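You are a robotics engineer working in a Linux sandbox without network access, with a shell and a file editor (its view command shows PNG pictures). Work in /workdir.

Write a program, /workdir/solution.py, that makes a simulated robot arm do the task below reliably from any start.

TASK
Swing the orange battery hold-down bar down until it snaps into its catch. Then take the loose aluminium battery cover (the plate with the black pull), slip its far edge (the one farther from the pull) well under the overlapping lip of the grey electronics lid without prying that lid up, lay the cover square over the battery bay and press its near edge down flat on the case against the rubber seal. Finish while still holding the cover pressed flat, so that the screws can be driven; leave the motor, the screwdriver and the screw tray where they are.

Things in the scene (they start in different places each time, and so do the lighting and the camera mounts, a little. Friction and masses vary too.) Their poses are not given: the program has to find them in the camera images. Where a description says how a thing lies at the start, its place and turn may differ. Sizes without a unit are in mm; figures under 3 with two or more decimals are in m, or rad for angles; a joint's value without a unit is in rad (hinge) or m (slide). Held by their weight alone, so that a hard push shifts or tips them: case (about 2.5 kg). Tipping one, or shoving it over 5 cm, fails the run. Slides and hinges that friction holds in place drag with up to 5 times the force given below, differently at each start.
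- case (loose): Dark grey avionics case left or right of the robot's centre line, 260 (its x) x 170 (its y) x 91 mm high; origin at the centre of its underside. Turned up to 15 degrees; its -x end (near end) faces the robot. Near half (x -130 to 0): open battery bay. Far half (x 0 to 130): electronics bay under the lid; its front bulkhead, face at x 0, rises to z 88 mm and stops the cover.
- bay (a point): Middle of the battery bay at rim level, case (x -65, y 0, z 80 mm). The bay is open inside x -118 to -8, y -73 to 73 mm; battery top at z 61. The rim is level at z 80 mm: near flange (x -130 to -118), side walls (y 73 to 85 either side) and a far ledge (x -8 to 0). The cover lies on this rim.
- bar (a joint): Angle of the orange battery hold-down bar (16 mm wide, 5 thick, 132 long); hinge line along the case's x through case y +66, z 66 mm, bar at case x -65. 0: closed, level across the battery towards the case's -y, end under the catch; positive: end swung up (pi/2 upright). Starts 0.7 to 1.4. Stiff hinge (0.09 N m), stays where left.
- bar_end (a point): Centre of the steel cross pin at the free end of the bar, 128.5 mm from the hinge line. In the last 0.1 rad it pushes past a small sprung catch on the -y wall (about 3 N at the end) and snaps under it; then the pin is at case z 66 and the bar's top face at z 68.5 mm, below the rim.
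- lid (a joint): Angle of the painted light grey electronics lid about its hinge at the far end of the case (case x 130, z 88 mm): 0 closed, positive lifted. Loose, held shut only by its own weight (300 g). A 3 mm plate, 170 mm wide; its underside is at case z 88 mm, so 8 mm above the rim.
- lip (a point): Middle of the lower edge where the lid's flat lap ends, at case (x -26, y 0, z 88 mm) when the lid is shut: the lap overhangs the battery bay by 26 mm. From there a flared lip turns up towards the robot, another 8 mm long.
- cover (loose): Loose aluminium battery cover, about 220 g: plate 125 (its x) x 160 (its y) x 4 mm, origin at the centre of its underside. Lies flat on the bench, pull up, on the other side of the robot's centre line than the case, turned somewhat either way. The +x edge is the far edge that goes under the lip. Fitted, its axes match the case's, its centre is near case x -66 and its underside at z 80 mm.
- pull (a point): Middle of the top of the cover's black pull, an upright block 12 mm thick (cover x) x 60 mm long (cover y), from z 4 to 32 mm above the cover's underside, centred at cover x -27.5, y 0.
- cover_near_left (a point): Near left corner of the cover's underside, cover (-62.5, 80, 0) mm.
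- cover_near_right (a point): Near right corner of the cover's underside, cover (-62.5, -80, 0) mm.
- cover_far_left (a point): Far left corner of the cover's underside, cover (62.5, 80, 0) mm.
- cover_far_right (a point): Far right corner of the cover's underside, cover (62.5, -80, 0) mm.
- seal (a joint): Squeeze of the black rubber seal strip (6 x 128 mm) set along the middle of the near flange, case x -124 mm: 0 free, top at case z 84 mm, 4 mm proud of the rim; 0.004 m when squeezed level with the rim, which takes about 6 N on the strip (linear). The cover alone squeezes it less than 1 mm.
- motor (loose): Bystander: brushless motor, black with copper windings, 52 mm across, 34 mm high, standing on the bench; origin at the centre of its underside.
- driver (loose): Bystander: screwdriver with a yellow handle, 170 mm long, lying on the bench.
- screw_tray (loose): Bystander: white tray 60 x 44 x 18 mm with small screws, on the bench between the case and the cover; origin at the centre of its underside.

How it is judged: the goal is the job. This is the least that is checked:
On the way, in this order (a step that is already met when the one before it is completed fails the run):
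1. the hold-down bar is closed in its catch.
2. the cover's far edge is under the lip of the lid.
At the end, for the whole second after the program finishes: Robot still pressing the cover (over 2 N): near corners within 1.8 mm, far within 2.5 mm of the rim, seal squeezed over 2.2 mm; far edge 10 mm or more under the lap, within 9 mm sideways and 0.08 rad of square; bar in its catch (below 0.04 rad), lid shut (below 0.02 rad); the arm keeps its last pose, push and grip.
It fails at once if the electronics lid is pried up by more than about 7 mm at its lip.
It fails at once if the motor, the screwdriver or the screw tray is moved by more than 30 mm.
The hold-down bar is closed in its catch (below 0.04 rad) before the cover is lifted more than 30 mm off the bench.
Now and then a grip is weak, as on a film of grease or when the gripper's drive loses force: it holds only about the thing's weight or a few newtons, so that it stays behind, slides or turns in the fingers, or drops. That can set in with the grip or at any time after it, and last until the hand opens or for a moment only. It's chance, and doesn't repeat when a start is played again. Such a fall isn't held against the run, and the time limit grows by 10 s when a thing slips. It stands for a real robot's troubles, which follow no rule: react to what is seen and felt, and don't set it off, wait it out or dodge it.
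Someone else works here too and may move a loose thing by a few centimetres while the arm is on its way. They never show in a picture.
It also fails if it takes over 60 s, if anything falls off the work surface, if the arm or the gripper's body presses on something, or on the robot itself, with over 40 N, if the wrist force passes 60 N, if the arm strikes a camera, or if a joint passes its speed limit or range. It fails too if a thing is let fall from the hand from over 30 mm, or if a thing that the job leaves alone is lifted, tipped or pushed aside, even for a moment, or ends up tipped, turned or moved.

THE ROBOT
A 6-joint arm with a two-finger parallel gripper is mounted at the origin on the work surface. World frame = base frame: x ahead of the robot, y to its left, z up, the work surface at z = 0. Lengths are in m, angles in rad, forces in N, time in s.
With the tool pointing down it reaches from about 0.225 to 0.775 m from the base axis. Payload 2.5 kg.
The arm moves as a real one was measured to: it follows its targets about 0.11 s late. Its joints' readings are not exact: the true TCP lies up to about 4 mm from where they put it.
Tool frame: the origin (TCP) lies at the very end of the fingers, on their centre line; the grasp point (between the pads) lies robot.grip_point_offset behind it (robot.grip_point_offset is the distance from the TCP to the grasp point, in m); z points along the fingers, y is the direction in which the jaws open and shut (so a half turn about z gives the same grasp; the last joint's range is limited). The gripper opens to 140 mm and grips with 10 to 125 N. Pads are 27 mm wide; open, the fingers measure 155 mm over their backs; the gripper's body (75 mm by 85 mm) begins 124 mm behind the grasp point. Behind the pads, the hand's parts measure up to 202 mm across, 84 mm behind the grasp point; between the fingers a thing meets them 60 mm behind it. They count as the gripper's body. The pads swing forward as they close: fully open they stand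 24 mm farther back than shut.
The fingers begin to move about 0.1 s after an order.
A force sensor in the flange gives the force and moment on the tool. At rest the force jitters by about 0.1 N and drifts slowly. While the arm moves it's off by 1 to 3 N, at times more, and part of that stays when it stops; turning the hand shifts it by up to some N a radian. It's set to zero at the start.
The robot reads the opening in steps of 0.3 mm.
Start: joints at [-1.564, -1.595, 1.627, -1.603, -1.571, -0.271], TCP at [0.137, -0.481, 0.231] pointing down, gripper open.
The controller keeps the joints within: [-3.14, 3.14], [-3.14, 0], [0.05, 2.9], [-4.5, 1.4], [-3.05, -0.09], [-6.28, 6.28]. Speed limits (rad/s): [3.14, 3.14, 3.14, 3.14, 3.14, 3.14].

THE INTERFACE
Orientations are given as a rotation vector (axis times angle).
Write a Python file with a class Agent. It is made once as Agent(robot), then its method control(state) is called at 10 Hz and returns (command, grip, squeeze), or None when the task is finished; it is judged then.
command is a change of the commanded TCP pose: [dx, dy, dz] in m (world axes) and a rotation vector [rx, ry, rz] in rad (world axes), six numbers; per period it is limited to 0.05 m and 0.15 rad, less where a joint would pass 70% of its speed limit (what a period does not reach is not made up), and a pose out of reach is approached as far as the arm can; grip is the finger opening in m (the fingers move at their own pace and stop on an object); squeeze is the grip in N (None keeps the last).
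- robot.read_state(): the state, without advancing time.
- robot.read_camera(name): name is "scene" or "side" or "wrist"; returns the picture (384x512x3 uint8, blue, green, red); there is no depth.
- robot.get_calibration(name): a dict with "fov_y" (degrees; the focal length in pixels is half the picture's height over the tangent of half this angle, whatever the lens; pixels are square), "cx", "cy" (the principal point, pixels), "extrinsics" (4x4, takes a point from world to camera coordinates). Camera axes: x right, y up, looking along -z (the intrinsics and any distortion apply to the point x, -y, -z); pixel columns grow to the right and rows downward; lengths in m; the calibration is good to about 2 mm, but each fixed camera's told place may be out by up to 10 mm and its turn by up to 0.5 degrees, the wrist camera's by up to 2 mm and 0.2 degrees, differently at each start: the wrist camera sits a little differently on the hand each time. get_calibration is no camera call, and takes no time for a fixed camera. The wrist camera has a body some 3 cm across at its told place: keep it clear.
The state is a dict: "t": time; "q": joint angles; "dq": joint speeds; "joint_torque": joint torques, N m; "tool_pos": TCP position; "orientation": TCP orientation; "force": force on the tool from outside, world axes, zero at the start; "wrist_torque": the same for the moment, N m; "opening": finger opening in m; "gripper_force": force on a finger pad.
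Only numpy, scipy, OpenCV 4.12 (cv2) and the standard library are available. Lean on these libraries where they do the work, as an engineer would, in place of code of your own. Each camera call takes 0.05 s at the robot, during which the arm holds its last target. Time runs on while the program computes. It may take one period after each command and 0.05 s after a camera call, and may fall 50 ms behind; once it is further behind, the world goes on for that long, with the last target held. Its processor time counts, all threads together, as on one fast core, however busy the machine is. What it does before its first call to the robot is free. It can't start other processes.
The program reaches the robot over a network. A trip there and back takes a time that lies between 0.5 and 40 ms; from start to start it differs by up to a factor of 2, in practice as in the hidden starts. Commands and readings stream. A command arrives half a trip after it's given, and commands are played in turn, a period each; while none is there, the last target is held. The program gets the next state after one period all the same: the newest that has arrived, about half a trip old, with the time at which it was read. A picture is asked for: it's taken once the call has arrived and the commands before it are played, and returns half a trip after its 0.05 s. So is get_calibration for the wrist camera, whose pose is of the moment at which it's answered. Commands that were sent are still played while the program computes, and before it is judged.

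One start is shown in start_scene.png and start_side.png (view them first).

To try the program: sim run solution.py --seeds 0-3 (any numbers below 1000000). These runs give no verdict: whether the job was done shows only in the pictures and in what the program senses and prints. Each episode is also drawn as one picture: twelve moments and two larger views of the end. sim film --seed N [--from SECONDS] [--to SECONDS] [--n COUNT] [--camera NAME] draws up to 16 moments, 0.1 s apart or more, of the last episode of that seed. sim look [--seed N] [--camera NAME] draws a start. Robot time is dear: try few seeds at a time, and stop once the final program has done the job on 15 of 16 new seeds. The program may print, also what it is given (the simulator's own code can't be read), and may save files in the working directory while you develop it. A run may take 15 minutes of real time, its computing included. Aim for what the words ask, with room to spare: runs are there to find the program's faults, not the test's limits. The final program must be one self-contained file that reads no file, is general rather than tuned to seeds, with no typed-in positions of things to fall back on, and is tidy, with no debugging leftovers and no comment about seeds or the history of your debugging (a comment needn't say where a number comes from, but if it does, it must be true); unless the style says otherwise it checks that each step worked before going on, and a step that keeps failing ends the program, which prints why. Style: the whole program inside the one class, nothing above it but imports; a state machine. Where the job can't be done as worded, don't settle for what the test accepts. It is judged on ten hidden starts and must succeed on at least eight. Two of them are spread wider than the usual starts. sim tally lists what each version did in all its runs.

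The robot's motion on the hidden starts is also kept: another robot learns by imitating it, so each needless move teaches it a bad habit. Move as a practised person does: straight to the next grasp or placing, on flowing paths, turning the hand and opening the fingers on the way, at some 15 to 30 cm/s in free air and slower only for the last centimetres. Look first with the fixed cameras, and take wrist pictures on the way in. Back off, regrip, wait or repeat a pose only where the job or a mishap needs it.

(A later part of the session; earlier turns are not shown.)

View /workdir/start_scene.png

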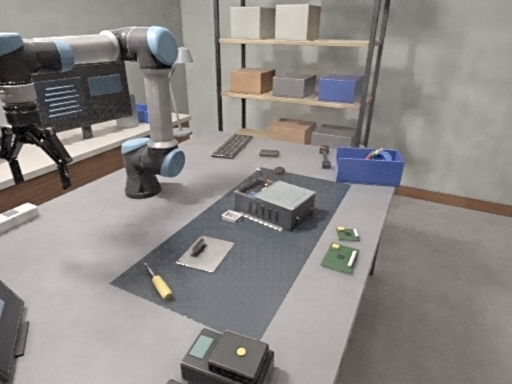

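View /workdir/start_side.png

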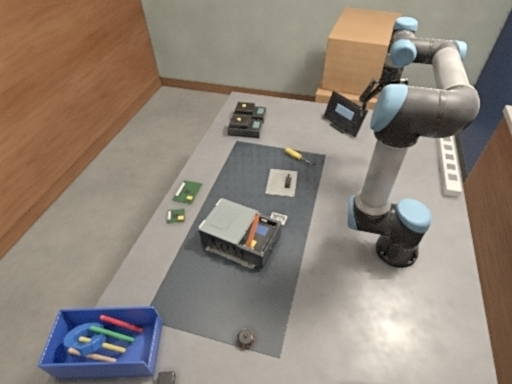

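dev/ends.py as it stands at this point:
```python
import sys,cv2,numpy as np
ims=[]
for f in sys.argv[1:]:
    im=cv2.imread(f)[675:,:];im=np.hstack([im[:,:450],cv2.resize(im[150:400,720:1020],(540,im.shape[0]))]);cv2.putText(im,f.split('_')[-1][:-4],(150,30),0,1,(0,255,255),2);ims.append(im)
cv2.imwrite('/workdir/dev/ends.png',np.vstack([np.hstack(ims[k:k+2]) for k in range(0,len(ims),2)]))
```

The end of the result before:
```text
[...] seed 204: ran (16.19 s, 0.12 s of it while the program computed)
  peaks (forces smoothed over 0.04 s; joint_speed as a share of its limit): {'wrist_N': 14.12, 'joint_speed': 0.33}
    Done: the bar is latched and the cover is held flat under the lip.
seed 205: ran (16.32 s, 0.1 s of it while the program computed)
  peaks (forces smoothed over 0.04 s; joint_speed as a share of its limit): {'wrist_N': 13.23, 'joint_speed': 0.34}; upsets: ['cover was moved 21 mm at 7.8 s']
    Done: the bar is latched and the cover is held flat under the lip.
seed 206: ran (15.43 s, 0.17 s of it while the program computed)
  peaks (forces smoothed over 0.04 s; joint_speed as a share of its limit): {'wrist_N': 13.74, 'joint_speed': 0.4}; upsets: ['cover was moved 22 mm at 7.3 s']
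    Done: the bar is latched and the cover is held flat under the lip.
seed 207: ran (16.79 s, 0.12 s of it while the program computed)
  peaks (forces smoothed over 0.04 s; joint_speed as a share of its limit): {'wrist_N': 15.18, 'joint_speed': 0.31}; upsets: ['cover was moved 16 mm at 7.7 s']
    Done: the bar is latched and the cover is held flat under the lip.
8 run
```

```bash
cd /workdir; sim run solution.py --seeds 208-215 2>&1 | tee dev/final_b.txt | grep -v "printed\|drawn"; python3 dev/ends.py $(grep -ho "/workdir/pics/.*png" dev/final_a.txt); mv dev/ends.png dev/ends_a.png; python3 dev/ends.py $(grep -ho "/workdir/pics/.*png" dev/final_b.txt); sim tally | tail -8
```

View /workdir/dev/ends_a.png

View /workdir/dev/ends.png

```text
seed 208: ran (17.16 s, 0.1 s of it while the program computed)
  peaks (forces smoothed over 0.04 s; joint_speed as a share of its limit): {'wrist_N': 11.7, 'joint_speed': 0.3}
    Done: the bar is latched and the cover is held flat under the lip.
seed 209: ran (14.49 s, 0.12 s of it while the program computed)
  peaks (forces smoothed over 0.04 s; joint_speed as a share of its limit): {'wrist_N': 20.17, 'joint_speed': 0.32}
    Done: the bar is latched and the cover is held flat under the lip.
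seed 210: ran (15.08 s, 0.11 s of it while the program computed)
  peaks (forces smoothed over 0.04 s; joint_speed as a share of its limit): {'wrist_N': 21.16, 'joint_speed': 0.29}; upsets: ['cover was moved 23 mm at 6.3 s']
    Done: the bar is latched and the cover is held flat under the lip.
seed 211: ran (15.89 s, 0.12 s of it while the program computed)
  peaks (forces smoothed over 0.04 s; joint_speed as a share of its limit): {'wrist_N': 16.2, 'joint_speed': 0.3}; upsets: ['cover was moved 22 mm at 7.5 s']
    Done: the bar is latched and the cover is held flat under the lip.
seed 212: ran (15.55 s, 0.07 s of it while the program computed)
  peaks (forces smoothed over 0.04 s; joint_speed as a share of its limit): {'wrist_N': 14.83, 'joint_speed': 0.24}
    Done: the bar is latched and the cover is held flat under the lip.
seed 213: ran (15.58 s, 0.11 s of it while the program computed)
  peaks (forces smoothed over 0.04 s; joint_speed as a share of its limit): {'wrist_N': 16.37, 'joint_speed': 0.29}
    Done: the bar is latched and the cover is held flat under the lip.
seed 214: ran (16.32 s, 0.18 s of it while the program computed)
  peaks (forces smoothed over 0.04 s; joint_speed as a share of its limit): {'wrist_N': 15.69, 'joint_speed': 0.3}; upsets: ['cover was moved 24 mm at 7.7 s']
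    Done: the bar is latched and the cover is held flat under the lip.
seed 215: ran (16.02 s, 0.14 s of it while the program computed)
  peaks (forces smoothed over 0.04 s; joint_speed as a share of its limit): {'wrist_N': 13.85, 'joint_speed': 0.27}; upsets: ['cover was moved 25 mm at 7.1 s']
    Done: the bar is latched and the cover is held flat under the lip.
8 run
version 35, dev/dbg_23.py: 1 runs, on seeds 23; peak wrist force 18 N, highest fall 0 mm, largest shift of a thing to be left alone 0 mm
version 36, dev/dbg_24.py: 1 runs, on seeds 24; peak wrist force 19 N, highest fall 0 mm, largest shift of a thing to be left alone 0 mm
version 37, dev/dbg_25.py: 1 runs, on seeds 25; peak wrist force 18 N, highest fall 0 mm, largest shift of a thing to be left alone 0 mm
version 38, solution.py: 8 runs, on seeds 100-107; peak wrist force 22 N, highest fall 1 mm, largest shift of a thing to be left alone 0 mm
version 39, dev/dbg_102.py: 1 runs, on seeds 102; peak wrist force 16 N, highest fall 0 mm, largest shift of a thing to be left alone 0 mm
version 40, dev/dbg_105.py: 1 runs, on seeds 105; peak wrist force 13 N, highest fall 0 mm, largest shift of a thing to be left alone 0 mm
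version 41, dev/dbg_20.py: 1 runs, on seeds 20; peak wrist force 19 N, highest fall 0 mm, largest shift of a thing to be left alone 0 mm
version 42, solution.py as it stands: 16 runs, on seeds 200-215; peak wrist force 21 N, highest fall 0 mm, largest shift of a thing to be left alone 0 mm
```

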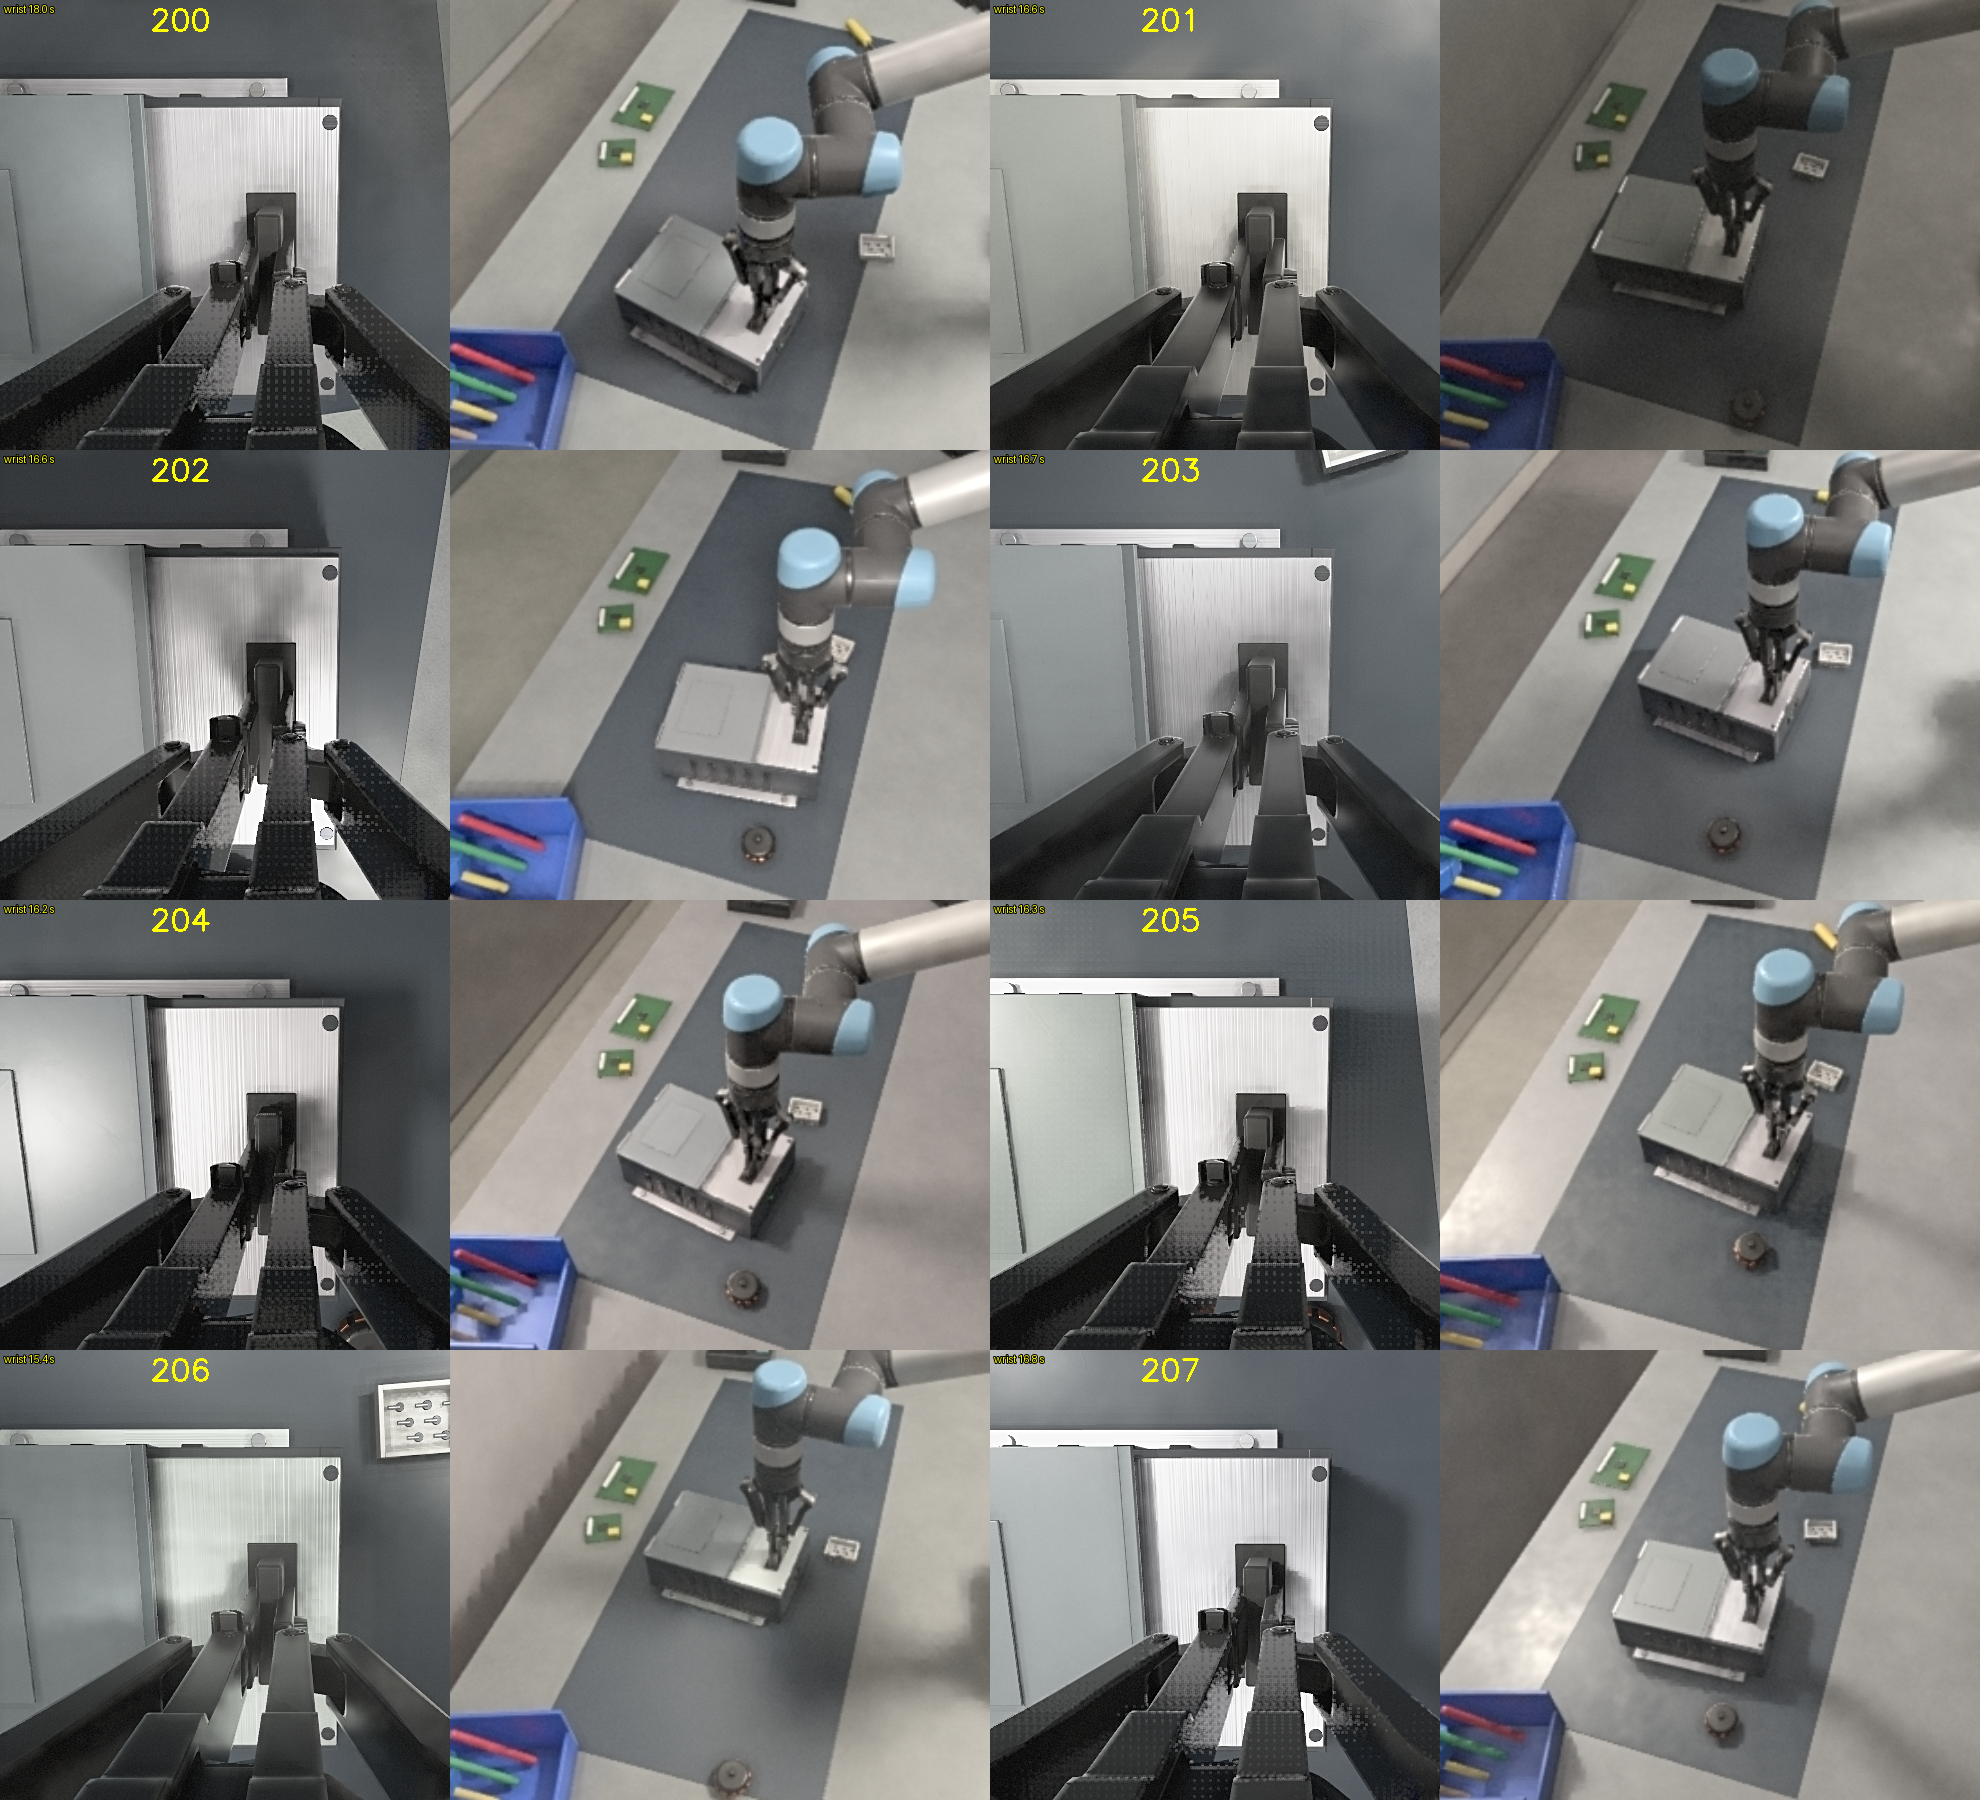

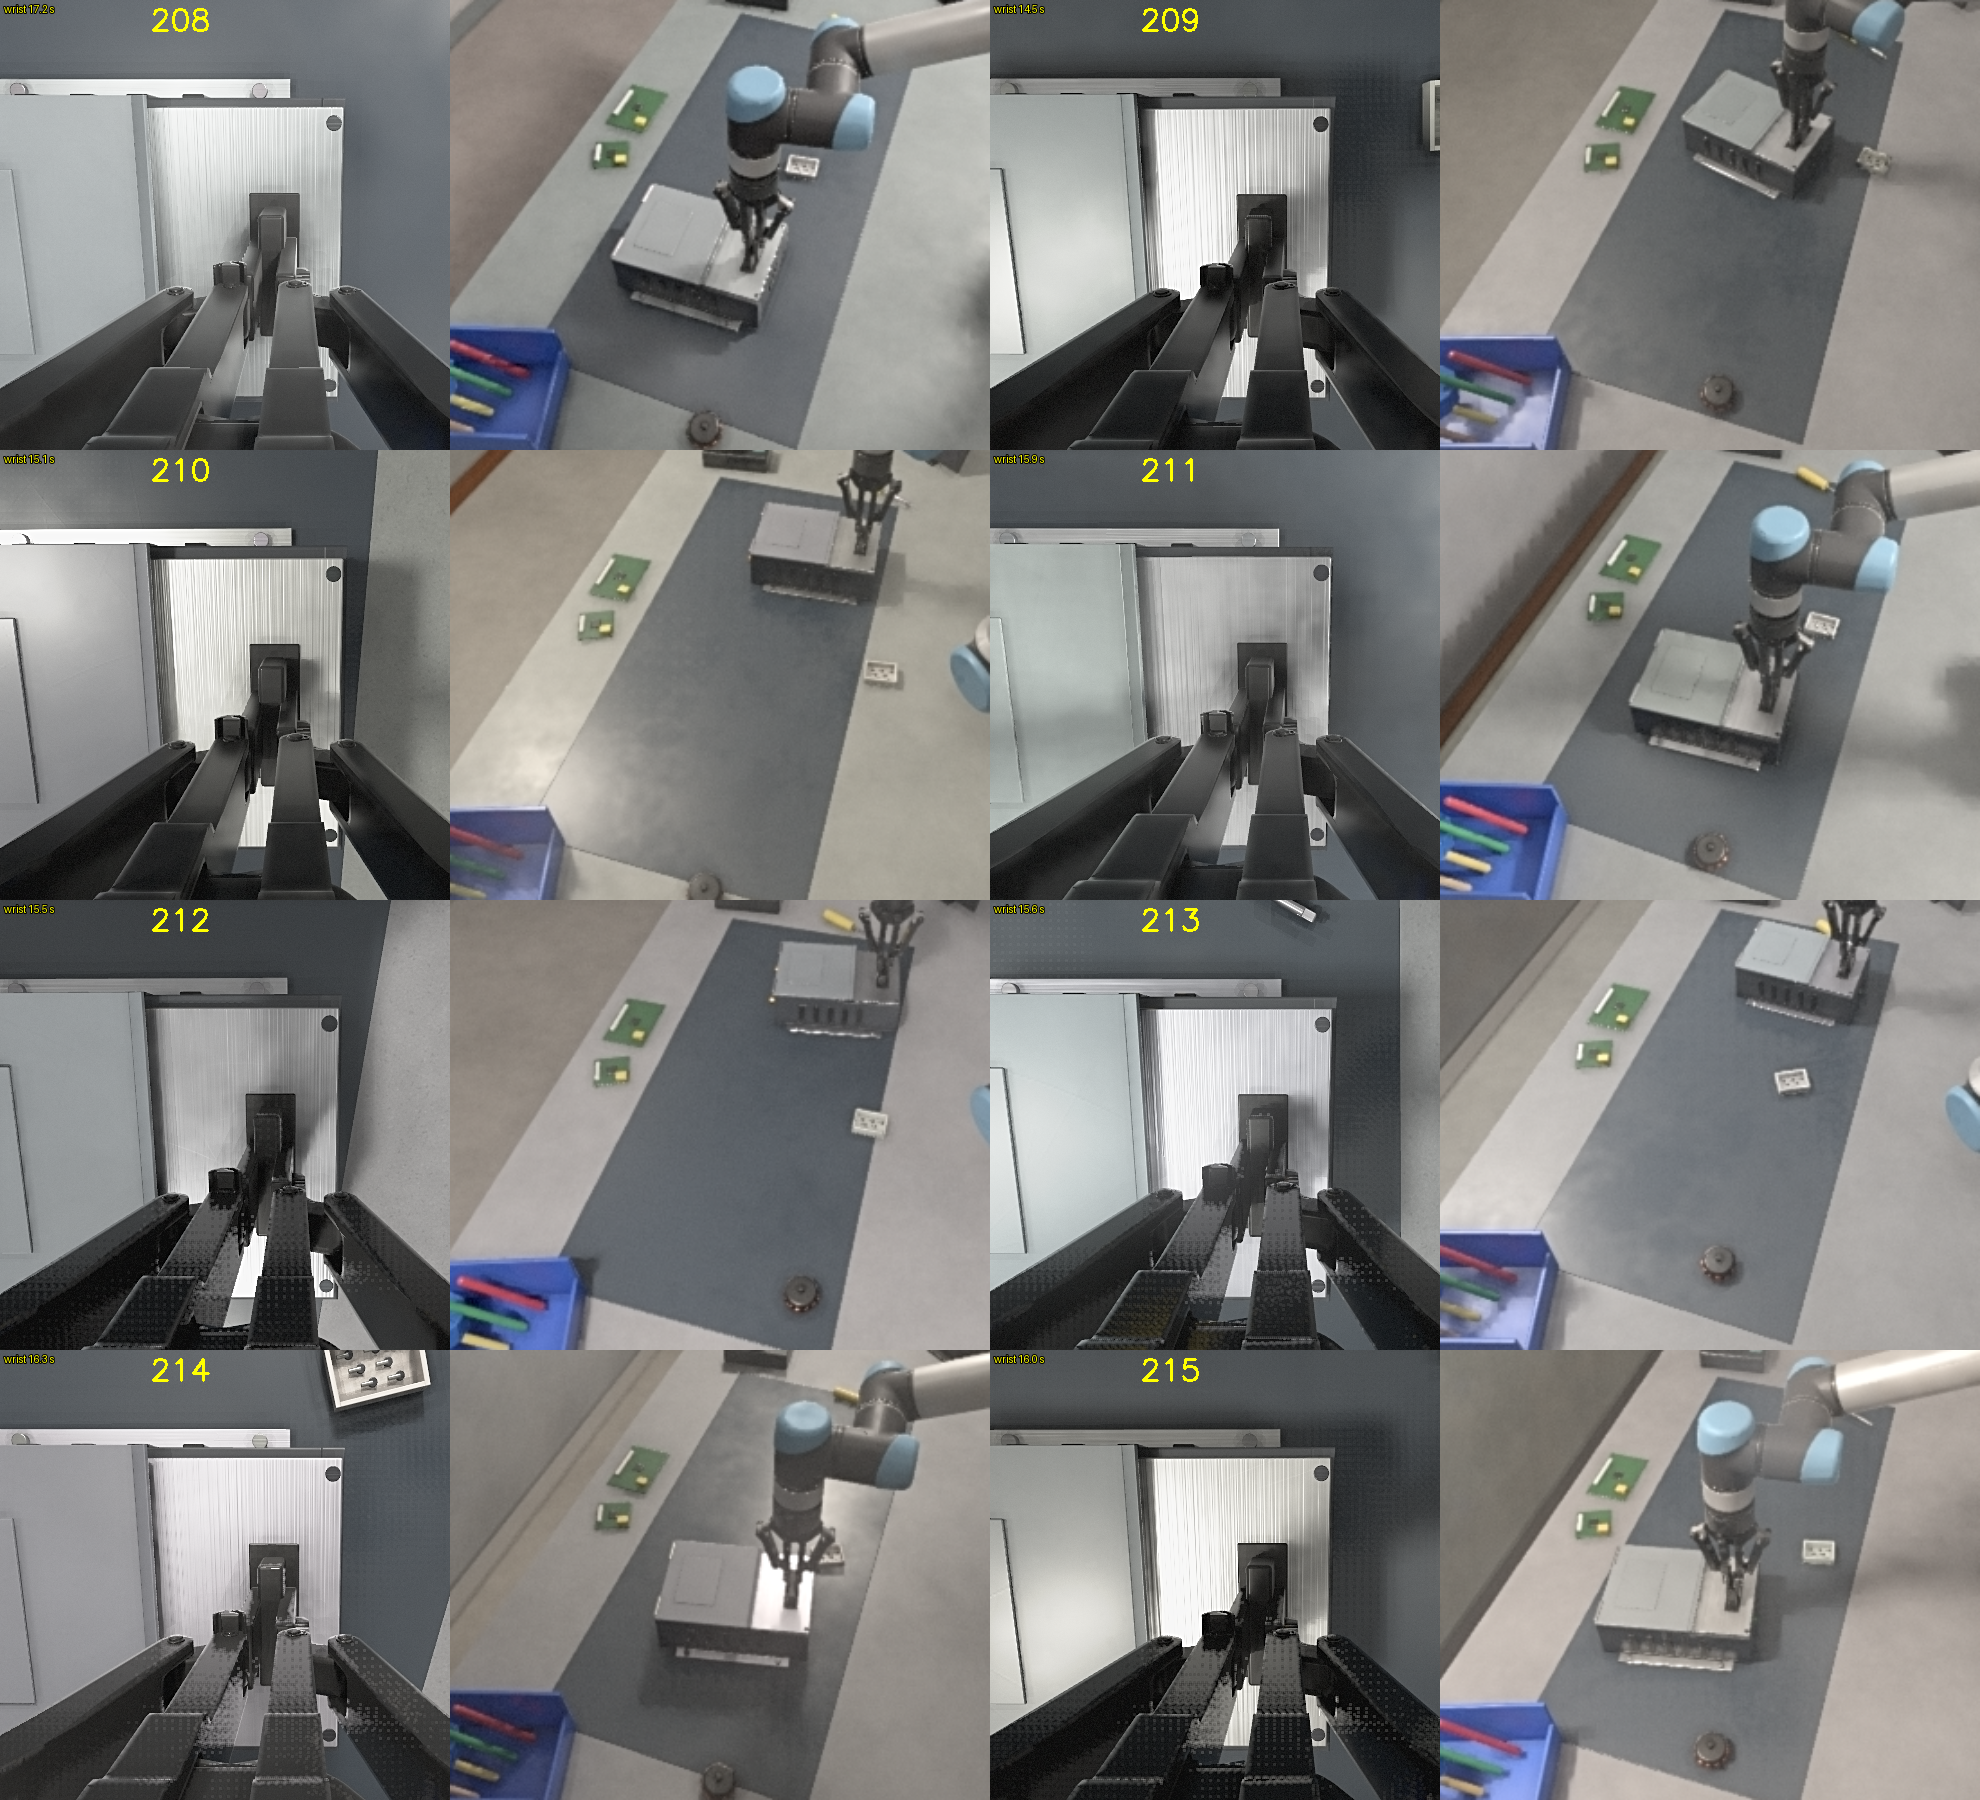

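```bash
cd /workdir; sim tally | grep -v "highest fall 0 mm, largest shift of a thing to be left alone 0 mm" | cut -c1-260; md5sum solution.py; grep -n -i "seed\|open(\|pickle" solution.py; rm -rf __pycache__
```

```text
versions 1-30: 43 runs
version 38, solution.py: 8 runs, on seeds 100-107; peak wrist force 22 N, highest fall 1 mm, largest shift of a thing to be left alone 0 mm
f2ce5a1fdfe2a53242838c5d0b7e6ada  solution.py
```

```bash
cd /workdir && md5sum solution.py && python3 -m py_compile solution.py && wc -l solution.py && sim tally | tail -25
```

```text
f2ce5a1fdfe2a53242838c5d0b7e6ada  solution.py
690 solution.py
versions 1-30: 43 runs
version 31, dev/dbg_19.py: 1 runs, on seeds 19; peak wrist force 16 N, highest fall 0 mm, largest shift of a thing to be left alone 0 mm
version 32, dev/dbg_19.py: 1 runs, on seeds 19; peak wrist force 16 N, highest fall 0 mm, largest shift of a thing to be left alone 0 mm
version 33, dev/dbg_22.py: 1 runs, on seeds 22; peak wrist force 17 N, highest fall 0 mm, largest shift of a thing to be left alone 0 mm
version 34, dev/dbg_21.py: 1 runs, on seeds 21; peak wrist force 17 N, highest fall 0 mm, largest shift of a thing to be left alone 0 mm
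version 35, dev/dbg_23.py: 1 runs, on seeds 23; peak wrist force 18 N, highest fall 0 mm, largest shift of a thing to be left alone 0 mm
version 36, dev/dbg_24.py: 1 runs, on seeds 24; peak wrist force 19 N, highest fall 0 mm, largest shift of a thing to be left alone 0 mm
version 37, dev/dbg_25.py: 1 runs, on seeds 25; peak wrist force 18 N, highest fall 0 mm, largest shift of a thing to be left alone 0 mm
version 38, solution.py: 8 runs, on seeds 100-107; peak wrist force 22 N, highest fall 1 mm, largest shift of a thing to be left alone 0 mm
version 39, dev/dbg_102.py: 1 runs, on seeds 102; peak wrist force 16 N, highest fall 0 mm, largest shift of a thing to be left alone 0 mm
version 40, dev/dbg_105.py: 1 runs, on seeds 105; peak wrist force 13 N, highest fall 0 mm, largest shift of a thing to be left alone 0 mm
version 41, dev/dbg_20.py: 1 runs, on seeds 20; peak wrist force 19 N, highest fall 0 mm, largest shift of a thing to be left alone 0 mm
version 42, solution.py as it stands: 16 runs, on seeds 200-215; peak wrist force 21 N, highest fall 0 mm, largest shift of a thing to be left alone 0 mm
```

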